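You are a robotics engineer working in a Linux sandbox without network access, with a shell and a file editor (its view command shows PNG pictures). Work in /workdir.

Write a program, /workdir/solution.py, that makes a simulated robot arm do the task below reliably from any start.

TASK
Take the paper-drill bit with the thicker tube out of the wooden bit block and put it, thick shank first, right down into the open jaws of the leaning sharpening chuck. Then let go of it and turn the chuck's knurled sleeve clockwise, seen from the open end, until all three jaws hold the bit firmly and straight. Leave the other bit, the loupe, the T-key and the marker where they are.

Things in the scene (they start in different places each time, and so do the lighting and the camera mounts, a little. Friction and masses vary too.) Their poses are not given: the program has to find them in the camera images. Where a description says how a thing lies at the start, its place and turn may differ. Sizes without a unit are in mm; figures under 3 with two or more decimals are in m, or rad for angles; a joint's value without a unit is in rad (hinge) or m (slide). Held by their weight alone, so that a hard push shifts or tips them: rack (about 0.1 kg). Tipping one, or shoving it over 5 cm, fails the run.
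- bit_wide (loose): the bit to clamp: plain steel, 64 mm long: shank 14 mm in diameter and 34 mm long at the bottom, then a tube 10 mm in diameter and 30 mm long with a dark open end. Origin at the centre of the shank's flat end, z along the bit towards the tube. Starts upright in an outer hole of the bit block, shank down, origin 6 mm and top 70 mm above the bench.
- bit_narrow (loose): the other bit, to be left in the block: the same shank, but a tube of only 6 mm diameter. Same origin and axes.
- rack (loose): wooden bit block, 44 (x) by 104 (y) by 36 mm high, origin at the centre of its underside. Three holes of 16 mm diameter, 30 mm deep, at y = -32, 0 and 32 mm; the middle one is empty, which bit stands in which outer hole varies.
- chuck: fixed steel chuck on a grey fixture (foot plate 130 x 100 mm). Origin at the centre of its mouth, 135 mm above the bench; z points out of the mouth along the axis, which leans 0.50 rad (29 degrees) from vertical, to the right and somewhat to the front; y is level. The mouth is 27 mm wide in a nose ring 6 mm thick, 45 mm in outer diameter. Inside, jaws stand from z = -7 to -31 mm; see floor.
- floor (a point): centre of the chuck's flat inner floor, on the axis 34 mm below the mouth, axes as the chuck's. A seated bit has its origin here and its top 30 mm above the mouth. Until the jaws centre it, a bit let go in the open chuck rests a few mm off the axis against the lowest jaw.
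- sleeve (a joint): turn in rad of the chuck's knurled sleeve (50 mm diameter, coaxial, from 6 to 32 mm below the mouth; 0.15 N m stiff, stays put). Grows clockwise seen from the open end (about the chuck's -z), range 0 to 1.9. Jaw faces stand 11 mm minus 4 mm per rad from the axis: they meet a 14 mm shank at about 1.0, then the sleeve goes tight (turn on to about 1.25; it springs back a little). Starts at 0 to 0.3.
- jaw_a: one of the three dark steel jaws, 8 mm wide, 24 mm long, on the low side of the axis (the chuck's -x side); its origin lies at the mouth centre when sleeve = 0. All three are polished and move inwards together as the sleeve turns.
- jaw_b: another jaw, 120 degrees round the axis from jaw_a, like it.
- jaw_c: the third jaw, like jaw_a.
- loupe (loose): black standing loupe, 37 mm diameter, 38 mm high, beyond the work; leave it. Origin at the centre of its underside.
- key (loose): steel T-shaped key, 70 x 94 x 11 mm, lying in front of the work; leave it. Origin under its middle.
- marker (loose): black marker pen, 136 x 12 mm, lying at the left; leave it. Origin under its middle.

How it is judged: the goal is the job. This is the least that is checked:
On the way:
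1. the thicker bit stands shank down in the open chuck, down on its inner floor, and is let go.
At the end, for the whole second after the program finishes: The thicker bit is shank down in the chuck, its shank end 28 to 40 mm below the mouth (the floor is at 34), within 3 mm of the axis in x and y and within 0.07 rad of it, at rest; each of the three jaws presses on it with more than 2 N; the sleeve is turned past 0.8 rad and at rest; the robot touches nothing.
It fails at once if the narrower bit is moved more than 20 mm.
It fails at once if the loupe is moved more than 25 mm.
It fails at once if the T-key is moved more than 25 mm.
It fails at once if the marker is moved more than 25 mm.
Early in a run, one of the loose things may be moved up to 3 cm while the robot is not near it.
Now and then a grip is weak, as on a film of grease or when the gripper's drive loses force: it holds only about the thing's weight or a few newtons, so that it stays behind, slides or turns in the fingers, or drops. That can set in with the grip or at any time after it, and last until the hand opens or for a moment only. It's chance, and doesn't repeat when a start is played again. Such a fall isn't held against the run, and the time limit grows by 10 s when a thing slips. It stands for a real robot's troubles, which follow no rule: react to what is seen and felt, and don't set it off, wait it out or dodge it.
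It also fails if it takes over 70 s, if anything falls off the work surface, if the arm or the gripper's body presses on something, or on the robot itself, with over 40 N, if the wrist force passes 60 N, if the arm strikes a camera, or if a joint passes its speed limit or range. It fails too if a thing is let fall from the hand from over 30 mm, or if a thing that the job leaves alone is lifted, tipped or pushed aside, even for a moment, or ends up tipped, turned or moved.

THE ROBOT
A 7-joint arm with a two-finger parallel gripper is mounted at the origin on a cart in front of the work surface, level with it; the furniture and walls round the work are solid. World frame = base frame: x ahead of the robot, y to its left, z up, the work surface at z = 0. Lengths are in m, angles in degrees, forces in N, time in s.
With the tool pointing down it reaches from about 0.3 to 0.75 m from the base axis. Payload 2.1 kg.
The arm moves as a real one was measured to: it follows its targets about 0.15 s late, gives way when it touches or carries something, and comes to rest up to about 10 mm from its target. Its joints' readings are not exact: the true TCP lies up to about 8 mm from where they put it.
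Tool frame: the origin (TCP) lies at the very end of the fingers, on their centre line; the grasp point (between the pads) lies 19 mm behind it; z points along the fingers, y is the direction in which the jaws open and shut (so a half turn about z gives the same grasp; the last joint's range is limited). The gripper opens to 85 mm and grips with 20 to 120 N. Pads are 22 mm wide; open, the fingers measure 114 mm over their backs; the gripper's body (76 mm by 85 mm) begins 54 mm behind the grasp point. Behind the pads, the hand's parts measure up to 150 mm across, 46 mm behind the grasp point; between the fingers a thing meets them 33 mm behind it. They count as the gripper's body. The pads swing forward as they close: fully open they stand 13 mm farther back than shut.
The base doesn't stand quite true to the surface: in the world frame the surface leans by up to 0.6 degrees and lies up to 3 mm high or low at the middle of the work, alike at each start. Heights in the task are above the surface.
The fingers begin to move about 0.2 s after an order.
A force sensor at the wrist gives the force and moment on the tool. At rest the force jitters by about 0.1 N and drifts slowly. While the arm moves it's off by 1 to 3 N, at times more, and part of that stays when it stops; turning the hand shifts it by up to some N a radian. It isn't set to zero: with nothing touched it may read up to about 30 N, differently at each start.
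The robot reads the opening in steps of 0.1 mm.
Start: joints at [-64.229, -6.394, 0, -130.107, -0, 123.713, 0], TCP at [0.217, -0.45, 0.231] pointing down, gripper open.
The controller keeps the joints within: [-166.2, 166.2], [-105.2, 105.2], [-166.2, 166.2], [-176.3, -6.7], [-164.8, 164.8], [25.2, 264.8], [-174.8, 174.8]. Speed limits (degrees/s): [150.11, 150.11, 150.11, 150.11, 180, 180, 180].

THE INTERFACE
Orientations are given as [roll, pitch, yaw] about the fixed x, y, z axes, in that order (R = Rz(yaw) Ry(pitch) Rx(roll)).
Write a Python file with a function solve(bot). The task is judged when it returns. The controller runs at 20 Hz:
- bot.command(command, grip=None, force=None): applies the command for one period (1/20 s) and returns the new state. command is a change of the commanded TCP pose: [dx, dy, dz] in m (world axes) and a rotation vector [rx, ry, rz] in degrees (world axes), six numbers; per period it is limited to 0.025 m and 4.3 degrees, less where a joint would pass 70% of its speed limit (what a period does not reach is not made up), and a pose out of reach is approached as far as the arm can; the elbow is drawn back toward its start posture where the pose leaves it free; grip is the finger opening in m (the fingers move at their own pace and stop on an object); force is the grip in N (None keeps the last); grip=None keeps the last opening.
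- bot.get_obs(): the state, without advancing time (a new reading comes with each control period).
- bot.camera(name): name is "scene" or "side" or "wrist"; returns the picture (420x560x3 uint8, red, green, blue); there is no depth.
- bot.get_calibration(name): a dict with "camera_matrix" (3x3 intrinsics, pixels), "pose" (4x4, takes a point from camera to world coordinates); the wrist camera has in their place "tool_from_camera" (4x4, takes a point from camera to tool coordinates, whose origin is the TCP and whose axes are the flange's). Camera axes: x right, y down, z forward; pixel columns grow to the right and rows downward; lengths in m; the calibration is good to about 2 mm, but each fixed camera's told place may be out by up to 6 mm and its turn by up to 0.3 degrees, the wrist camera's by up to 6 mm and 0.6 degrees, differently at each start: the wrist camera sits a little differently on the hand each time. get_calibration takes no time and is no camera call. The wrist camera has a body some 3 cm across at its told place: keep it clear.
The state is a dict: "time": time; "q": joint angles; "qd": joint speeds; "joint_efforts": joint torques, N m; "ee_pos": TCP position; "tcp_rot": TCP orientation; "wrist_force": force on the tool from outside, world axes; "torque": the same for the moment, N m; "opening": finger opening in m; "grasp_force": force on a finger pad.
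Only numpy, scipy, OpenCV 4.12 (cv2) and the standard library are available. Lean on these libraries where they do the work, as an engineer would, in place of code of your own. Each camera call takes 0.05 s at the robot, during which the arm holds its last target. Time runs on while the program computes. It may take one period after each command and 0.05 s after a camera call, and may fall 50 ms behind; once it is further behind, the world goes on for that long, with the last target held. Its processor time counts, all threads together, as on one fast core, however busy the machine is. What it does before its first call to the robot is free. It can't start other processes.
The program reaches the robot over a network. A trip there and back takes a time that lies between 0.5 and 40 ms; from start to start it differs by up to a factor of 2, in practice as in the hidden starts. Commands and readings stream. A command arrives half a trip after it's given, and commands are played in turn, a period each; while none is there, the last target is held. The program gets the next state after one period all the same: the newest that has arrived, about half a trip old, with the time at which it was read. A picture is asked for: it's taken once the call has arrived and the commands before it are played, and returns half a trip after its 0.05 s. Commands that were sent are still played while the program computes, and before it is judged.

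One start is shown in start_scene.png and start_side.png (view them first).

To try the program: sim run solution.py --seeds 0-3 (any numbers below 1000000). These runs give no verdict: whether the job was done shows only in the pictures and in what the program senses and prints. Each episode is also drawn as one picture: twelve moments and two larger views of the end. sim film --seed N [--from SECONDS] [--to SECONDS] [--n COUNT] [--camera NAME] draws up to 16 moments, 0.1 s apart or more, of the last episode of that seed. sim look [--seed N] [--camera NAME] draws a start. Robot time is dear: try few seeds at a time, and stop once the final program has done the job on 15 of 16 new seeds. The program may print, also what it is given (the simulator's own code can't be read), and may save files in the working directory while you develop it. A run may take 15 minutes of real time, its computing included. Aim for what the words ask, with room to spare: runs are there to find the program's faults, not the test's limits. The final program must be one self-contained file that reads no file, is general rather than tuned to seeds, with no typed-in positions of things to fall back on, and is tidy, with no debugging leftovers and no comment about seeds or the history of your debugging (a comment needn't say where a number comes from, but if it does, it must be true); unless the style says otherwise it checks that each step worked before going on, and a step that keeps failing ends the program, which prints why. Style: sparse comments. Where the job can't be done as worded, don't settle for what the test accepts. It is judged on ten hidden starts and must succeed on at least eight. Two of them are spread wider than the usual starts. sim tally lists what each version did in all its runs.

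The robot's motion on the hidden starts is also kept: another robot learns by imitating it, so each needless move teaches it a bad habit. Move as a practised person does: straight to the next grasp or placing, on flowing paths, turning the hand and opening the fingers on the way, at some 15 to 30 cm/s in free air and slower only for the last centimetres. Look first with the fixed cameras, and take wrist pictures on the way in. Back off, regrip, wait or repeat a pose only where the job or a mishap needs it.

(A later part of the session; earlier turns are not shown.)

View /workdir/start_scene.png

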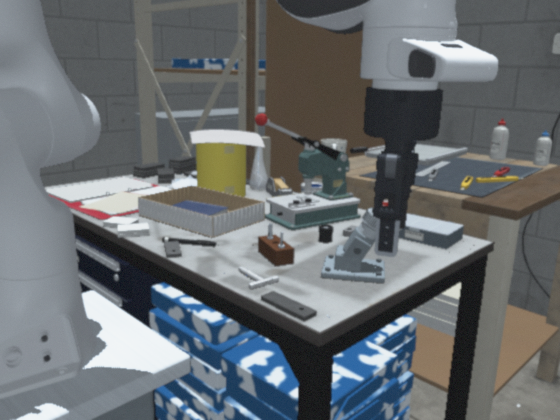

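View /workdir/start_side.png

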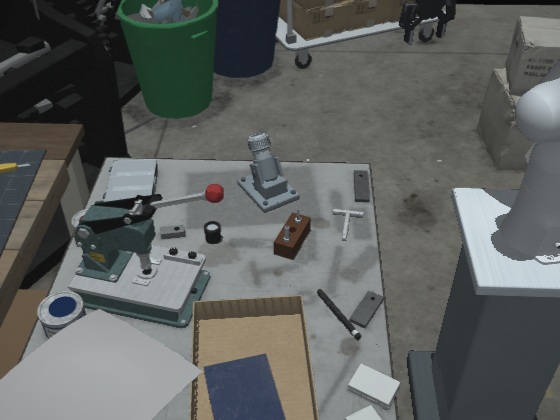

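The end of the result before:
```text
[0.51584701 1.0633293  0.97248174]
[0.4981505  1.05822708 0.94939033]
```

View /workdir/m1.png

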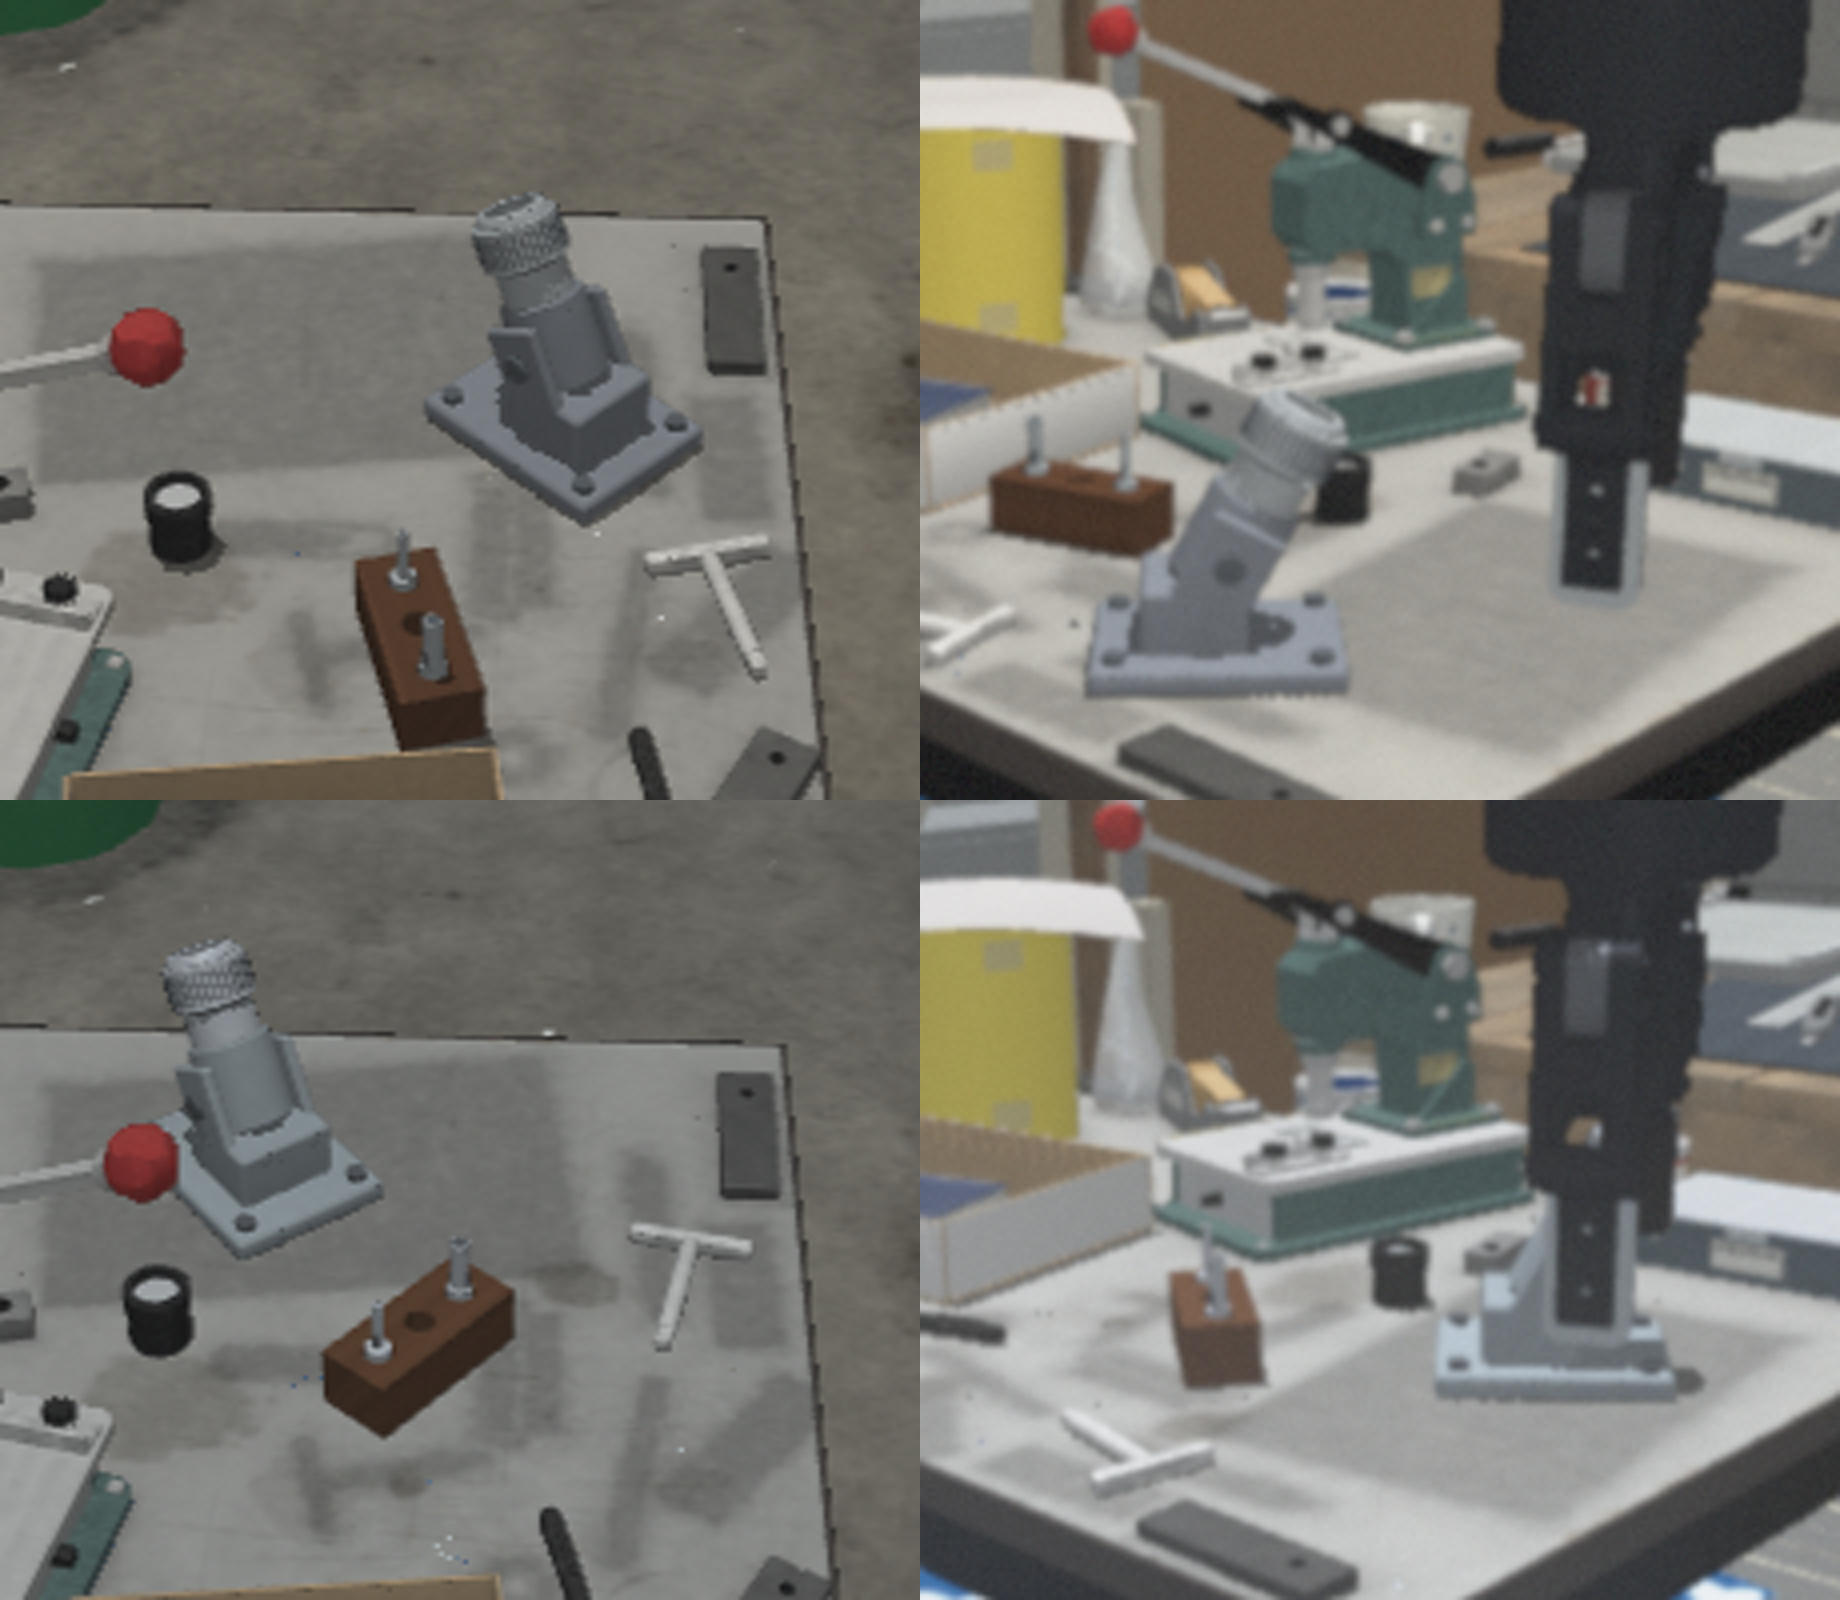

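```bash
cd /workdir; cat > g.py <<'E'
import pickle,cv2,numpy as np
np.set_printoptions(precision=4,suppress=True)
D=pickle.load(open('d/s0.pkl','rb'))
def ray(n,p):
    u=(p[0]-(920 if n=='scene' else 0)+.5)/4-.5+(200 if n=='scene' else 170); v=(p[1]+.5)/4-.5+110
    c=D[n+'_cal'];d=c['pose'][:3,:3]@np.linalg.solve(c['camera_matrix'],[u,v,1]);return c['pose'][:3,3],d/np.linalg.norm(d)
def onz(n,p,z):
    o,d=ray(n,p);return o+d*(z-o[2])/d[2]
def tri(a,b):
    A=0;B=0
    for o,d in(ray('side',a),ray('scene',b)):
        M=np.eye(3)-np.outer(d,d);A=A+M;B=B+M@o
    return np.linalg.solve(A,B)
print('ball',tri((147,346),(1112,30)))
print('mouth',tri((512,207),(1302,410)),onz('side',(512,207),.135))
for p in[(452,396),(583,483),(676,421)]:print('bolt',onz('side',p,.014))
for p in[(426,412),(586,524),(701,447)]:print('corner',onz('side',p,.0))
print('bolt tri',tri((676,421),(1112,655)),tri((583,483),(1118,600)),tri((452,396),(1313,598)))
print('bits',tri((432,619),(1035,417)),onz('side',(402,531),.07))
print('loupe',onz('side',(178,495),.038))
print('box',onz('side',(495,750),.06),onz('side',(70,778),.06))
print('table',onz('side',(765,218),0),onz('side',(830,790),0))
E
python3 g.py
```

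```text
ball [0.659  0.2364 0.2895]
mouth [ 0.5025 -0.0738  0.1372] [ 0.5028 -0.0775  0.135 ]
bolt [ 0.534  -0.0569  0.014 ]
bolt [0.4594 0.0145 0.014 ]
bolt [ 0.4056 -0.0401  0.014 ]
corner [ 0.5491 -0.0584  0.    ]
corner [0.4573 0.0327 0.    ]
corner [ 0.3907 -0.0341  0.    ]
bolt tri [ 0.4075 -0.0324  0.0217] [0.4606 0.0211 0.0209] [ 0.5348 -0.0508  0.0204]
bits [0.5391 0.1796 0.0725] [0.5558 0.1159 0.07  ]
loupe [0.679 0.059 0.038]
box [0.5061 0.2535 0.06  ] [0.7045 0.2788 0.06  ]
table [ 0.3392 -0.256   0.    ] [0.3391 0.2198 0.    ]
```

```bash
cd /workdir; cat > ex.py <<'E'
import numpy as np, cv2, pickle
from scipy.spatial.transform import Rotation as Rot
def solve(bot):
    o=bot.get_obs(); L=[];P=[]
    st={'p':o['ee_pos'].copy(),'R':Rot.from_euler('xyz',o['tcp_rot'],degrees=True)}
    def pic(tag):
        a=bot.get_obs(); im=bot.camera('wrist'); b=bot.get_obs(); P.append((tag,im,a,b,len(L)))
    def go(p,R,T,grip=None,pics=(),hold=8):
        p0,R0=st['p'].copy(),st['R']; rv=(R*R0.inv()).as_rotvec(); n=int(T*20)
        for i in range(1,n+1+hold):
            s=min(i/n,1); s=s*s*(3-2*s)
            pn=p0+(np.array(p)-p0)*s; Rn=Rot.from_rotvec(rv*s)*R0
            o=bot.command(np.r_[pn-st['p'],(Rn*st['R'].inv()).as_rotvec(degrees=True)],grip=grip)
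            st['p'],st['R']=pn,Rn; L.append((pn,Rn.as_matrix(),o))
            if i in pics: pic('mov')
    D=lambda y:Rot.from_euler('xyz',[180,0,y],degrees=True)
    pic('start')
    go([0.47,-0.05,0.25],D(-55),2.2,pics=(30,38));pic('over')
    go([0.539,0.175,0.17],D(-55),1.4,grip=0.04,pics=(12,20));pic('rack17')
    go([0.539,0.175,0.10],D(-55),0.8,pics=(8,));pic('rack10')
    go([0.53,0.1,0.22],D(-55),1.0,grip=0.01,hold=0)
    az=np.radians(-44); a=np.array([np.sin(.5)*np.cos(az),np.sin(.5)*np.sin(az),np.cos(.5)])
    R=Rot.from_rotvec(.5*np.array([-np.sin(az),np.cos(az),0]))*D(-55)
    m=np.array([.5028,-.0755,.135])
    go(m+a*.10,R,1.5);pic('ch10')
    go(m+a*.06,R,.6);pic('ch6')
    go(m+a*.03,R,.6,grip=.07,hold=14);pic('ch3')
    go(m+a*.03,Rot.from_rotvec(-a*1.2)*R,1.5);pic('ch3r')
    pickle.dump((L,P,bot.get_calibration('wrist')),open('/workdir/d/ex.pkl','wb'))
E
sim run ex.py --seeds 1; python3 - <<'E'
import pickle,cv2,numpy as np
from scipy.spatial.transform import Rotation as Rot
np.set_printoptions(precision=2,suppress=True,linewidth=200)
L,P,c=pickle.load(open('d/ex.pkl','rb'))
for t,im,a,b,i in P: print(t,i,a['time'],b['time'],L[min(i,len(L)-1)][2]['time'],b['ee_pos']*1e3,b['opening'],b['q'])
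ims=[p[1][...,::-1] for p in P][1:13]
cv2.imwrite('m1.png',np.vstack([np.hstack(ims[k*3:k*3+3]) for k in range(4)]))
for p,R,o in L[::2]:
    print('%.3f'%o['time'],p*1e3,(o['ee_pos']-p)*1e3,(Rot.from_euler('xyz',o['tcp_rot'],degrees=True)*Rot.from_matrix(R).inv()).as_rotvec(degrees=True),o['wrist_force'],o['torque'],'%.4f'%o['opening'])
E
```

View /workdir/m1.png

```text
seed 1: ran (14.69 s)
  peaks (forces smoothed over 0.04 s; joint_speed as a share of its limit): {'wrist_N': 2.19, 'joint_speed': 0.37}
seed 1 drawn, picture: /workdir/pics/film_3_1.png
1 run
start 0 0.0 0.05 0.1 [ 217.27 -449.96  231.24] 0.085386 [ -64.23   -6.43    0.   -130.16    0.    123.71    0.  ]
mov 30 1.55 1.6083 1.6583 [ 399.04 -167.76  240.62] 0.085386 [ -42.5   -20.     19.18 -141.51    6.81  122.67   28.09]
mov 38 2.0083 2.0583 2.1083 [445.58 -85.54 249.46] 0.085386 [ -35.21  -18.08   23.7  -138.15    7.23  122.67   38.21]
over 52 2.7583 2.8167 2.8667 [470.37 -50.17 249.04] 0.085386 [ -28.95  -13.98   21.73 -134.64    6.59  122.58   43.19]
mov 64 3.4167 3.4667 3.5167 [480.6   19.13 228.35] 0.040033 [ -20.3    -9.76   21.64 -133.38    5.23  123.72   52.22]
mov 72 3.8667 3.9167 3.9667 [507.21 111.14 195.87] 0.040033 [ -12.43   -0.4    24.5  -128.56    1.02  127.78   65.43]
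rack17 88 4.7167 4.775 4.825 [533.49 172.82 169.68] 0.040033 [  -2.67    9.14   20.92 -121.16   -3.46  128.88   74.88]
mov 96 5.175 5.225 5.275 [531.7  173.08 151.68] 0.040033 [   0.29   10.69   17.94 -121.76   -3.46  130.55   74.88]
rack10 112 6.025 6.075 6.125 [533.91 173.88  98.4 ] 0.040033 [   5.14   16.05   12.86 -123.06   -4.28  137.33   75.23]
ch10 170 8.975 9.0333 9.0833 [ 537.42 -111.02  219.85] 0.009975000000000001 [-14.05  22.71  -3.91 -92.1   12.39  89.9   34.69]
ch6 190 10.0333 10.0833 10.1333 [521.35 -96.61 186.64] 0.009975000000000001 [-15.81  23.06  -1.06 -96.91  12.38  92.8   34.69]
ch3 216 11.3833 11.4417 11.4917 [512.99 -85.83 159.81] 0.069958 [ -17.04   23.      1.15 -101.24   12.39   97.02   34.69]
ch3r 254 13.3417 13.3917 13.3417 [512.45 -88.91 159.03] 0.069958 [ -14.72   23.     -1.53 -101.24   12.69   97.02  101.58]
0.100 [ 217.64 -449.37  231.27] [-0.36 -0.6  -0.02] [ 0.   -0.   -0.01] [ 1.2  -6.9  -3.14] [ 0.02 -0.01  0.  ] 0.0854
0.200 [ 220.62 -444.65  231.49] [-3.37 -5.32 -0.25] [ 0.   -0.   -0.12] [ 0.99 -6.98 -3.2 ] [-0.    0.01 -0.  ] 0.0854
0.300 [ 226.31 -435.65  231.91] [ -8.04 -13.44  -1.04] [ 0.04  0.03 -0.18] [ 0.39 -7.26 -2.81] [-0.02  0.05 -0.01] 0.0854
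0.400 [ 234.41 -422.83  232.51] [-11.47 -22.11  -3.23] [0.2  0.17 0.11] [ 0.49 -7.84 -2.58] [-0.05  0.05 -0.  ] 0.0854
0.500 [ 244.66 -406.62  233.27] [-12.98 -29.31  -5.74] [0.38 0.37 0.33] [ 0.58 -6.91 -2.97] [-0.06  0.04 -0.  ] 0.0854
0.600 [ 256.75 -387.48  234.17] [-13.7  -34.81  -6.85] [0.39 0.58 0.47] [ 0.94 -7.26 -3.44] [-0.05 -0.   -0.01] 0.0854
0.700 [ 270.41 -365.86  235.19] [-14.45 -38.87  -6.61] [0.26 0.7  0.55] [ 1.36 -7.48 -4.21] [-0.03  0.   -0.01] 0.0854
0.800 [ 285.35 -342.22  236.3 ] [-15.28 -41.59  -5.95] [0.11 0.67 0.58] [ 0.8  -7.81 -3.01] [-0.02  0.   -0.01] 0.0854
0.900 [ 301.29 -316.99  237.48] [-16.26 -43.12  -5.43] [0.02 0.63 0.59] [ 0.94 -6.83 -3.21] [-0.01 -0.01 -0.01] 0.0854
1.000 [ 317.94 -290.64  238.71] [-17.02 -43.86  -5.15] [-0.06  0.59  0.61] [ 1.15 -7.45 -2.29] [ 0.   -0.   -0.02] 0.0854
1.100 [ 335.02 -263.61  239.98] [-17.53 -43.98  -5.01] [-0.15  0.54  0.63] [ 0.02 -6.9  -3.29] [ 0.02 -0.01 -0.01] 0.0854
1.200 [ 352.24 -236.36  241.26] [-17.79 -43.52  -4.88] [-0.26  0.47  0.66] [ 1.27 -6.88 -3.73] [ 0.01 -0.01 -0.01] 0.0854
1.300 [ 369.32 -209.33  242.53] [-17.81 -42.51  -4.68] [-0.38  0.37  0.68] [ 0.84 -6.76 -1.79] [ 0.03 -0.01 -0.02] 0.0854
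1.400 [ 385.97 -182.98  243.76] [-17.69 -41.01  -4.42] [-0.51  0.25  0.71] [ 2.07 -6.17 -3.65] [ 0.06 -0.01 -0.01] 0.0854
1.500 [ 401.91 -157.76  244.95] [-17.91 -38.77  -4.83] [-0.64  0.11  0.74] [ 1.41 -6.7  -3.29] [ 0.05 -0.02 -0.01] 0.0854
1.658 [ 416.85 -134.11  246.06] [-11.52 -21.74  -4.49] [-0.94 -0.08  1.06] [ 1.94 -3.48 -3.63] [ 0.23 -0.09 -0.02] 0.0854
1.758 [ 430.51 -112.5   247.07] [-16.92 -28.1   -3.39] [-1.28 -0.28  0.83] [ 0.63 -6.87 -3.38] [ 0.05  0.02 -0.03] 0.0854
1.858 [442.6  -93.36 247.97] [-20.34 -32.58  -1.71] [-1.41 -0.62  0.61] [ 0.61 -7.14 -1.22] [-0.01  0.07 -0.02] 0.0854
1.958 [452.84 -77.15 248.73] [-18.92 -29.05  -0.27] [-1.49 -0.91  0.67] [ 1.31 -6.61 -3.19] [ 0.05  0.03 -0.02] 0.0854
2.108 [460.95 -64.32 249.33] [-10.35 -12.46   0.27] [-1.2  -1.14  0.93] [ 1.59 -4.61 -3.14] [ 0.2  -0.04 -0.01] 0.0854
2.208 [466.64 -55.32 249.75] [ -9.35 -11.25  -0.57] [-0.82 -1.16  0.79] [ 1.84 -5.61 -3.5 ] [ 0.09  0.02 -0.02] 0.0854
2.308 [469.61 -50.61 249.97] [-6.86 -9.46 -0.98] [-0.44 -1.2   0.66] [ 1.83 -6.88 -2.73] [ 0.02  0.02 -0.02] 0.0854
2.408 [470. -50. 250.] [-2.26 -2.99 -1.01] [-0.12 -1.25  0.7 ] [ 1.7  -6.76 -2.81] [ 0.05 -0.   -0.02] 0.0854
2.508 [470. -50. 250.] [ 0.49  1.59 -1.27] [ 0.09 -1.24  0.72] [ 1.48 -5.72 -3.  ] [ 0.08 -0.   -0.02] 0.0854
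2.608 [470. -50. 250.] [ 0.88  1.71 -1.45] [ 0.16 -1.2   0.65] [ 1.31 -6.38 -3.01] [ 0.03  0.02 -0.02] 0.0854
2.708 [470. -50. 250.] [ 0.56  0.38 -1.27] [ 0.21 -1.18  0.58] [ 1.29 -7.1  -3.04] [-0.    0.03 -0.03] 0.0854
2.867 [470.26 -49.16 249.7 ] [ 0.1  -0.87 -0.58] [ 0.27 -1.19  0.54] [ 1.23 -6.51 -3.16] [ 0.01  0.03 -0.02] 0.0854
2.967 [472.21 -42.8  247.44] [-1.8  -6.37  1.63] [ 0.29 -1.18  0.56] [ 1.   -7.01 -3.01] [-0.02  0.04 -0.03] 0.0854
3.067 [475.81 -31.04 243.26] [ -5.23 -14.63   4.87] [ 0.36 -1.06  0.57] [ 0.85 -7.78 -2.98] [-0.07  0.04 -0.01] 0.0798
3.167 [480.78 -14.84 237.5 ] [ -9.56 -21.38   7.91] [ 0.5  -0.73  0.63] [ 1.08 -7.56 -2.78] [-0.07  0.03 -0.01] 0.0662
3.267 [486.8    4.79 230.52] [-14.32 -25.99  10.6 ] [ 0.68 -0.19  0.72] [ 1.33 -7.13 -3.54] [-0.05  0.01 -0.03] 0.0516
3.367 [493.58  26.89 222.66] [-18.35 -29.31  12.76] [0.78 0.33 0.81] [ 0.44 -7.58 -3.62] [-0.04  0.02 -0.01] 0.0402
3.517 [500.81  50.47 214.28] [-17.2  -20.22  10.11] [0.73 0.51 0.94] [-0.06 -5.73 -3.12] [ 0.12 -0.05 -0.02] 0.0400
3.617 [508.19  74.53 205.72] [-19.65 -27.28  11.68] [0.67 0.66 0.97] [ 1.5  -7.08 -4.11] [ 0.01 -0.01 -0.01] 0.0400
3.717 [515.42  98.11 197.34] [-20.94 -33.88  13.8 ] [0.64 0.61 0.88] [ 1.51 -7.68 -3.02] [-0.08 -0.02 -0.01] 0.0400
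3.817 [522.2  120.21 189.48] [-21.23 -33.46  14.43] [0.6  0.55 0.92] [ 2.04 -7.08 -3.29] [-0.01 -0.02 -0.02] 0.0400
3.967 [528.22 139.84 182.5 ] [-18.   -17.69   9.37] [0.52 0.56 1.03] [ 1.   -4.64 -5.19] [ 0.18 -0.06 -0.03] 0.0400
4.067 [533.19 156.04 176.74] [-18.1  -19.24   8.42] [0.5  0.76 0.98] [ 1.43 -5.9  -3.31] [ 0.05 -0.03 -0.01] 0.0400
4.167 [536.79 167.8  172.56] [-16.42 -19.34   7.8 ] [0.5  0.8  0.86] [ 1.37 -7.07 -3.23] [-0.   -0.04 -0.02] 0.0400
4.267 [538.74 174.16 170.3 ] [-14.07 -12.36   5.88] [0.55 0.84 0.83] [ 2.22 -6.63 -3.03] [ 0.05 -0.05 -0.02] 0.0400
4.367 [539. 175. 170.] [-11.46  -2.56   2.4 ] [0.56 0.97 0.82] [ 1.93 -5.9  -2.39] [ 0.13 -0.04 -0.02] 0.0400
4.467 [539. 175. 170.] [-9.15  1.36 -0.03] [0.56 1.06 0.73] [ 1.5  -5.85 -3.5 ] [ 0.09 -0.04 -0.02] 0.0400
4.567 [539. 175. 170.] [-7.24 -0.09 -0.57] [0.51 1.04 0.53] [ 1.8  -6.65 -3.26] [ 0.03 -0.05 -0.01] 0.0400
4.667 [539. 175. 170.] [-5.9  -1.95 -0.29] [0.41 0.95 0.34] [ 1.6  -7.09 -3.28] [-0.   -0.06 -0.01] 0.0400
4.825 [539.   175.   169.21] [-5.54 -1.97  0.37] [0.24 0.9  0.38] [ 1.39 -6.48 -3.27] [ 0.01 -0.03 -0.01] 0.0400
4.925 [539.   175.   163.54] [-5.67 -1.61  5.81] [0.16 0.9  0.44] [ 1.21 -6.5  -3.21] [ 0.04 -0.02 -0.01] 0.0400
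5.025 [539.   175.   153.76] [-5.94 -1.94 14.47] [0.07 0.99 0.43] [ 1.27 -6.81 -2.35] [ 0.03 -0.04 -0.01] 0.0400
5.125 [539.   175.   141.53] [-6.49 -2.22 21.41] [0.05 1.22 0.4 ] [ 1.67 -6.94 -1.84] [ 0.02 -0.03 -0.02] 0.0400
5.275 [539.   175.   128.47] [-7.63 -1.74 16.24] [0.3  1.59 0.38] [ 1.52 -7.18 -3.85] [ 0.02 -0.04 -0.01] 0.0400
5.375 [539.   175.   116.24] [-7.54 -1.3  16.47] [0.43 1.76 0.43] [ 1.16 -6.85 -4.12] [ 0.03 -0.06 -0.01] 0.0400
5.475 [539.   175.   106.46] [-7.01 -1.16 15.86] [0.48 1.77 0.45] [ 1.44 -6.77 -3.05] [ 0.02 -0.07 -0.03] 0.0400
5.575 [539.   175.   100.79] [-7.03 -1.2  11.18] [0.48 1.78 0.46] [ 2.05 -6.56 -3.39] [ 0.02 -0.05 -0.02] 0.0400
5.675 [539. 175. 100.] [-6.99 -0.95  3.38] [0.49 1.79 0.46] [ 1.46 -6.59 -3.93] [ 0.01 -0.05 -0.02] 0.0400
5.775 [539. 175. 100.] [-6.32 -0.71 -0.81] [0.49 1.73 0.46] [ 1.34 -6.49 -3.83] [ 0.02 -0.05 -0.03] 0.0400
5.875 [539. 175. 100.] [-5.63 -0.77 -1.22] [0.41 1.58 0.48] [ 1.31 -6.79 -3.19] [ 0.03 -0.07 -0.02] 0.0400
5.975 [539. 175. 100.] [-5.27 -0.83 -1.36] [0.32 1.49 0.51] [ 1.04 -6.68 -3.12] [ 0.02 -0.05 -0.02] 0.0400
6.125 [538.93 174.46 100.87] [-4.96 -0.68 -2.58] [0.15 1.42 0.53] [ 1.36 -6.57 -3.14] [ 0.02 -0.04 -0.02] 0.0400
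6.225 [538.45 170.44 107.29] [-4.27  2.94 -9.11] [0.07 1.39 0.52] [ 1.05 -6.24 -3.21] [ 0.05 -0.03 -0.02] 0.0400
6.325 [537.59 163.28 118.75] [ -1.83   8.49 -19.42] [0.   1.22 0.37] [ 0.89 -6.13 -4.4 ] [ 0.08 -0.02 -0.03] 0.0340
6.425 [536.46 153.87 133.81] [  3.55  13.18 -28.45] [-0.06  0.54 -0.09] [ 1.85 -5.61 -4.11] [ 0.08 -0.   -0.01] 0.0192
6.525 [535.17 143.11 151.03] [  9.93  15.67 -33.15] [-0.28 -0.35 -0.35] [ 1.8  -6.53 -4.01] [ 0.06 -0.04 -0.01] 0.0101
6.625 [533.83 131.89 168.97] [ 12.98  15.99 -33.35] [-0.58 -0.71 -0.48] [ 1.95 -6.49 -4.18] [ 0.06 -0.02 -0.01] 0.0100
6.725 [532.54 121.13 186.19] [ 13.65  15.14 -30.05] [-0.77 -0.84 -0.56] [ 1.03 -7.57 -2.6 ] [ 0.06 -0.01 -0.01] 0.0100
6.825 [531.41 111.72 201.25] [ 12.88  12.71 -24.88] [-0.89 -0.89 -0.6 ] [ 1.1  -6.59 -3.89] [ 0.05  0.01 -0.02] 0.0100
6.925 [530.55 104.56 212.71] [ 11.19   8.91 -18.88] [-0.96 -0.9  -0.62] [ 0.18 -6.52 -2.72] [ 0.02  0.01 -0.01] 0.0100
7.025 [530.07 100.54 219.13] [  9.1    4.16 -11.81] [-0.99 -0.9  -0.61] [ 1.09 -7.18 -2.37] [ 0.    0.02 -0.01] 0.0100
7.125 [530.02  99.32 220.01] [ 7.04 -0.11 -4.01] [-1.06 -0.94 -0.56] [ 0.85 -6.5  -1.92] [-0.    0.03 -0.01] 0.0100
7.225 [530.2   94.15 220.08] [ 5.6   3.09 -0.8 ] [-1.52 -1.36 -0.5 ] [ 1.08 -6.8  -2.76] [ 0.05  0.03 -0.02] 0.0100
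7.325 [530.54  84.53 220.2 ] [ 4.07 10.62 -1.47] [-2.27 -1.96 -0.44] [ 1.06 -5.92 -3.26] [ 0.14 -0.01 -0.02] 0.0100
7.425 [531.01  71.2  220.38] [ 2.3  16.63 -2.45] [-3.08 -2.65 -0.47] [ 1.09 -5.31 -3.01] [ 0.14 -0.01 -0.01] 0.0100
7.525 [531.57  54.9  220.6 ] [ 0.33 18.83 -3.01] [-3.8  -3.33 -0.62] [ 0.67 -6.23 -3.84] [ 0.08 -0.03 -0.02] 0.0100
7.625 [532.22  36.37 220.84] [-1.44 19.11 -1.88] [-4.37 -3.95 -0.81] [ 0.12 -6.46 -3.38] [ 0.   -0.05 -0.02] 0.0100
7.725 [532.92  16.35 221.1 ] [-2.68 19.44 -0.5 ] [-4.81 -4.45 -0.96] [ 1.36 -6.89 -2.71] [-0.05 -0.08  0.  ] 0.0100
7.825 [533.64  -4.4  221.38] [-3.58 20.01 -0.21] [-5.15 -4.75 -1.06] [ 0.38 -5.41 -1.75] [-0.09 -0.11 -0.02] 0.0100
7.925 [534.37 -25.16 221.65] [-4.16 20.12 -0.84] [-5.38 -4.87 -1.1 ] [ 1.12 -7.32 -2.5 ] [-0.14 -0.17 -0.01] 0.0100
8.025 [535.07 -45.17 221.92] [-4.51 19.33 -1.75] [-5.48 -4.82 -1.13] [ 1.04 -5.44 -2.96] [-0.2  -0.22 -0.01] 0.0100
8.125 [535.71 -63.7  222.16] [-4.69 17.62 -2.46] [-5.43 -4.65 -1.13] [ 2.11 -7.02 -3.6 ] [-0.27 -0.27  0.01] 0.0100
8.225 [536.28 -80.   222.38] [-4.77 15.09 -2.99] [-5.22 -4.33 -1.12] [ 1.25 -6.85 -3.98] [-0.32 -0.3   0.02] 0.0100
8.325 [536.75 -93.34 222.55] [-4.62 11.82 -3.44] [-4.84 -3.86 -1.07] [ 0.87 -6.88 -3.91] [-0.36 -0.35  0.02] 0.0100
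8.425 [ 537.08 -102.96  222.68] [-4.2   7.62 -3.9 ] [-4.29 -3.22 -1.  ] [ 1.89 -7.41 -3.57] [-0.42 -0.39  0.02] 0.0100
8.525 [ 537.26 -108.12  222.75] [-3.52  2.23 -4.38] [-3.56 -2.4  -0.92] [ 1.4  -7.52 -4.23] [-0.45 -0.41  0.03] 0.0100
8.625 [ 537.29 -108.8   222.76] [-2.63 -3.99 -4.73] [-2.75 -1.48 -0.83] [ 1.89 -7.24 -4.24] [-0.47 -0.45  0.04] 0.0100
8.725 [ 537.29 -108.8   222.76] [-1.59 -6.41 -4.9 ] [-2.27 -0.9  -0.72] [ 1.72 -7.64 -4.27] [-0.48 -0.45  0.02] 0.0100
8.825 [ 537.29 -108.8   222.76] [-0.7  -5.07 -4.43] [-2.06 -0.65 -0.49] [ 1.81 -7.37 -4.15] [-0.43 -0.47  0.01] 0.0100
8.925 [ 537.29 -108.8   222.76] [-0.16 -2.98 -3.51] [-1.91 -0.63 -0.26] [ 1.3  -6.65 -4.11] [-0.4  -0.45 -0.  ] 0.0100
9.083 [ 537.02 -108.54  222.07] [ 0.39 -2.58 -2.2 ] [-1.72 -0.68 -0.21] [ 1.59 -7.   -4.12] [-0.43 -0.46 -0.  ] 0.0100
9.183 [ 535.13 -106.72  217.27] [ 2.12 -4.81  2.61] [-1.64 -0.68 -0.27] [ 1.6  -7.19 -3.81] [-0.45 -0.45  0.01] 0.0100
9.283 [ 532.1  -103.79  209.55] [ 4.86 -7.05  9.34] [-1.5  -0.59 -0.23] [ 2.02 -7.16 -3.21] [-0.46 -0.49  0.01] 0.0100
9.383 [ 528.68 -100.49  200.86] [ 5.   -7.43 13.66] [-1.17  0.01 -0.07] [ 1.23 -7.37 -3.37] [-0.46 -0.49  0.01] 0.0100
9.483 [525.65 -97.56 193.14] [ 2.36 -6.08 13.79] [-0.76  0.94  0.12] [ 1.45 -6.63 -4.2 ] [-0.43 -0.48  0.01] 0.0100
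9.583 [523.76 -95.74 188.35] [ 0.31 -4.24  9.51] [-0.59  1.37  0.21] [ 1.38 -6.18 -3.46] [-0.46 -0.51  0.02] 0.0100
9.683 [523.49 -95.48 187.65] [-1.92 -1.84  2.74] [-0.53  1.53  0.24] [ 1.77 -7.01 -4.54] [-0.46 -0.52  0.02] 0.0100
9.783 [523.49 -95.48 187.65] [-2.77 -0.68 -0.79] [-0.49  1.53  0.23] [ 1.43 -6.92 -4.23] [-0.46 -0.52  0.  ] 0.0100
9.883 [523.49 -95.48 187.65] [-2.4  -0.85 -1.08] [-0.45  1.43  0.18] [ 1.6  -7.03 -3.79] [-0.45 -0.51  0.  ] 0.0100
9.983 [523.49 -95.48 187.65] [-2.21 -1.16 -1.08] [-0.39  1.36  0.12] [ 1.55 -6.93 -4.2 ] [-0.47 -0.51  0.02] 0.0100
10.133 [523.29 -95.29 187.14] [-1.86 -1.17 -0.46] [-0.28  1.32  0.12] [ 1.57 -7.03 -3.88] [-0.46 -0.51  0.01] 0.0100
10.233 [521.88 -93.92 183.54] [-0.33 -2.27  3.17] [-0.22  1.29  0.13] [ 1.65 -7.1  -3.79] [-0.47 -0.51  0.01] 0.0100
10.333 [519.6  -91.72 177.75] [ 1.8  -3.82  7.99] [-0.18  1.27  0.15] [ 2.05 -7.38 -3.45] [-0.46 -0.51  0.  ] 0.0160
10.433 [517.04 -89.25 171.23] [ 3.02 -4.68 10.36] [-0.14  1.33  0.17] [ 1.82 -7.15 -2.93] [-0.45 -0.5   0.01] 0.0307
10.533 [514.76 -87.05 165.44] [ 2.76 -4.33  9.29] [-0.11  1.47  0.2 ] [ 1.71 -7.33 -4.13] [-0.46 -0.5   0.02] 0.0458
10.633 [513.35 -85.69 161.85] [ 1.5  -3.    5.59] [-0.1   1.58  0.23] [ 1.85 -7.08 -4.8 ] [-0.46 -0.51  0.01] 0.0605
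10.733 [513.15 -85.49 161.33] [-0.25 -1.21  0.5 ] [-0.11  1.63  0.25] [ 1.34 -6.91 -4.64] [-0.47 -0.51  0.02] 0.0700
10.833 [513.15 -85.49 161.33] [-0.91 -0.39 -2.05] [-0.11  1.6   0.23] [ 1.37 -6.52 -4.28] [-0.47 -0.52  0.01] 0.0700
10.933 [513.15 -85.49 161.33] [-0.6  -0.58 -2.17] [-0.1   1.52  0.19] [ 1.77 -6.9  -3.83] [-0.47 -0.52  0.02] 0.0700
11.033 [513.15 -85.49 161.33] [-0.45 -0.87 -1.88] [-0.07  1.46  0.15] [ 1.62 -6.95 -3.86] [-0.47 -0.5   0.02] 0.0700
11.133 [513.15 -85.49 161.33] [-0.39 -0.89 -1.68] [-0.03  1.43  0.13] [ 1.68 -6.87 -3.95] [-0.46 -0.5   0.02] 0.0700
11.233 [513.15 -85.49 161.33] [-0.31 -0.7  -1.63] [0.02 1.41 0.14] [ 1.66 -6.92 -3.92] [-0.46 -0.5   0.01] 0.0700
11.333 [513.15 -85.49 161.33] [-0.22 -0.46 -1.57] [0.06 1.39 0.15] [ 1.64 -6.81 -3.99] [-0.47 -0.49  0.01] 0.0700
11.492 [513.15 -85.49 161.33] [-0.12 -0.33 -1.48] [0.19 1.29 0.35] [ 1.69 -6.99 -4.1 ] [-0.47 -0.5   0.02] 0.0700
11.592 [513.15 -85.49 161.33] [-0.11 -0.37 -1.47] [0.82 0.71 1.82] [ 1.58 -6.99 -4.05] [-0.47 -0.5   0.01] 0.0700
11.692 [513.15 -85.49 161.33] [-0.19 -0.62 -1.47] [ 1.83 -0.23  4.28] [ 1.46 -7.04 -4.31] [-0.47 -0.5   0.01] 0.0700
11.792 [513.15 -85.49 161.33] [-0.19 -0.73 -1.48] [ 2.78 -1.12  6.59] [ 1.82 -6.81 -4.05] [-0.46 -0.5   0.02] 0.0700
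11.892 [513.15 -85.49 161.33] [-0.19 -0.72 -1.49] [ 3.58 -1.87  8.54] [ 1.31 -6.53 -3.47] [-0.46 -0.51  0.01] 0.0700
11.992 [513.15 -85.49 161.33] [-0.16 -0.72 -1.48] [ 4.22 -2.48 10.13] [ 1.9  -7.7  -4.07] [-0.46 -0.51  0.03] 0.0700
12.092 [513.15 -85.49 161.33] [-0.17 -0.71 -1.45] [ 4.7  -2.94 11.31] [ 1.94 -7.   -4.79] [-0.46 -0.52  0.04] 0.0700
12.192 [513.15 -85.49 161.33] [-0.27 -1.11 -1.5 ] [ 5.01 -3.23 12.07] [ 0.71 -6.76 -3.35] [-0.46 -0.52  0.04] 0.0700
12.292 [513.15 -85.49 161.33] [-0.47 -1.99 -1.65] [ 5.08 -3.35 12.44] [ 1.28 -7.49 -3.8 ] [-0.46 -0.54  0.06] 0.0700
12.392 [513.15 -85.49 161.33] [-0.63 -2.72 -1.82] [ 4.92 -3.3  12.44] [ 1.35 -7.76 -3.8 ] [-0.46 -0.55  0.07] 0.0700
12.492 [513.15 -85.49 161.33] [-0.81 -3.03 -2.04] [ 4.57 -3.06 12.06] [ 0.2 -7.4 -3.3] [-0.45 -0.55  0.07] 0.0700
12.592 [513.15 -85.49 161.33] [-0.79 -3.07 -2.17] [ 4.09 -2.69 11.24] [ 1.04 -6.75 -3.67] [-0.46 -0.56  0.07] 0.0700
12.692 [513.15 -85.49 161.33] [-0.73 -3.15 -2.24] [ 3.5  -2.2   9.95] [ 0.12 -7.35 -3.09] [-0.46 -0.56  0.09] 0.0700
12.792 [513.15 -85.49 161.33] [-0.71 -3.29 -2.28] [ 2.77 -1.56  8.23] [ 0.07 -7.7  -3.37] [-0.46 -0.58  0.1 ] 0.0700
12.892 [513.15 -85.49 161.33] [-0.7  -3.35 -2.29] [ 1.89 -0.76  6.1 ] [ 0.57 -7.38 -3.51] [-0.45 -0.57  0.11] 0.0700
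12.992 [513.15 -85.49 161.33] [-0.69 -3.4  -2.3 ] [0.93 0.12 3.76] [ 0.53 -7.72 -3.35] [-0.46 -0.57  0.11] 0.0700
13.092 [513.15 -85.49 161.33] [-0.65 -3.4  -2.28] [0.38 0.62 2.41] [ 0.15 -6.88 -3.59] [-0.48 -0.58  0.1 ] 0.0700
13.192 [513.15 -85.49 161.33] [-0.68 -3.44 -2.31] [0.15 0.84 1.83] [ 0.02 -7.25 -3.51] [-0.47 -0.58  0.11] 0.0700
13.292 [513.15 -85.49 161.33] [-0.67 -3.43 -2.29] [0.04 0.93 1.58] [ 0.13 -7.16 -3.45] [-0.46 -0.56  0.11] 0.0700
```

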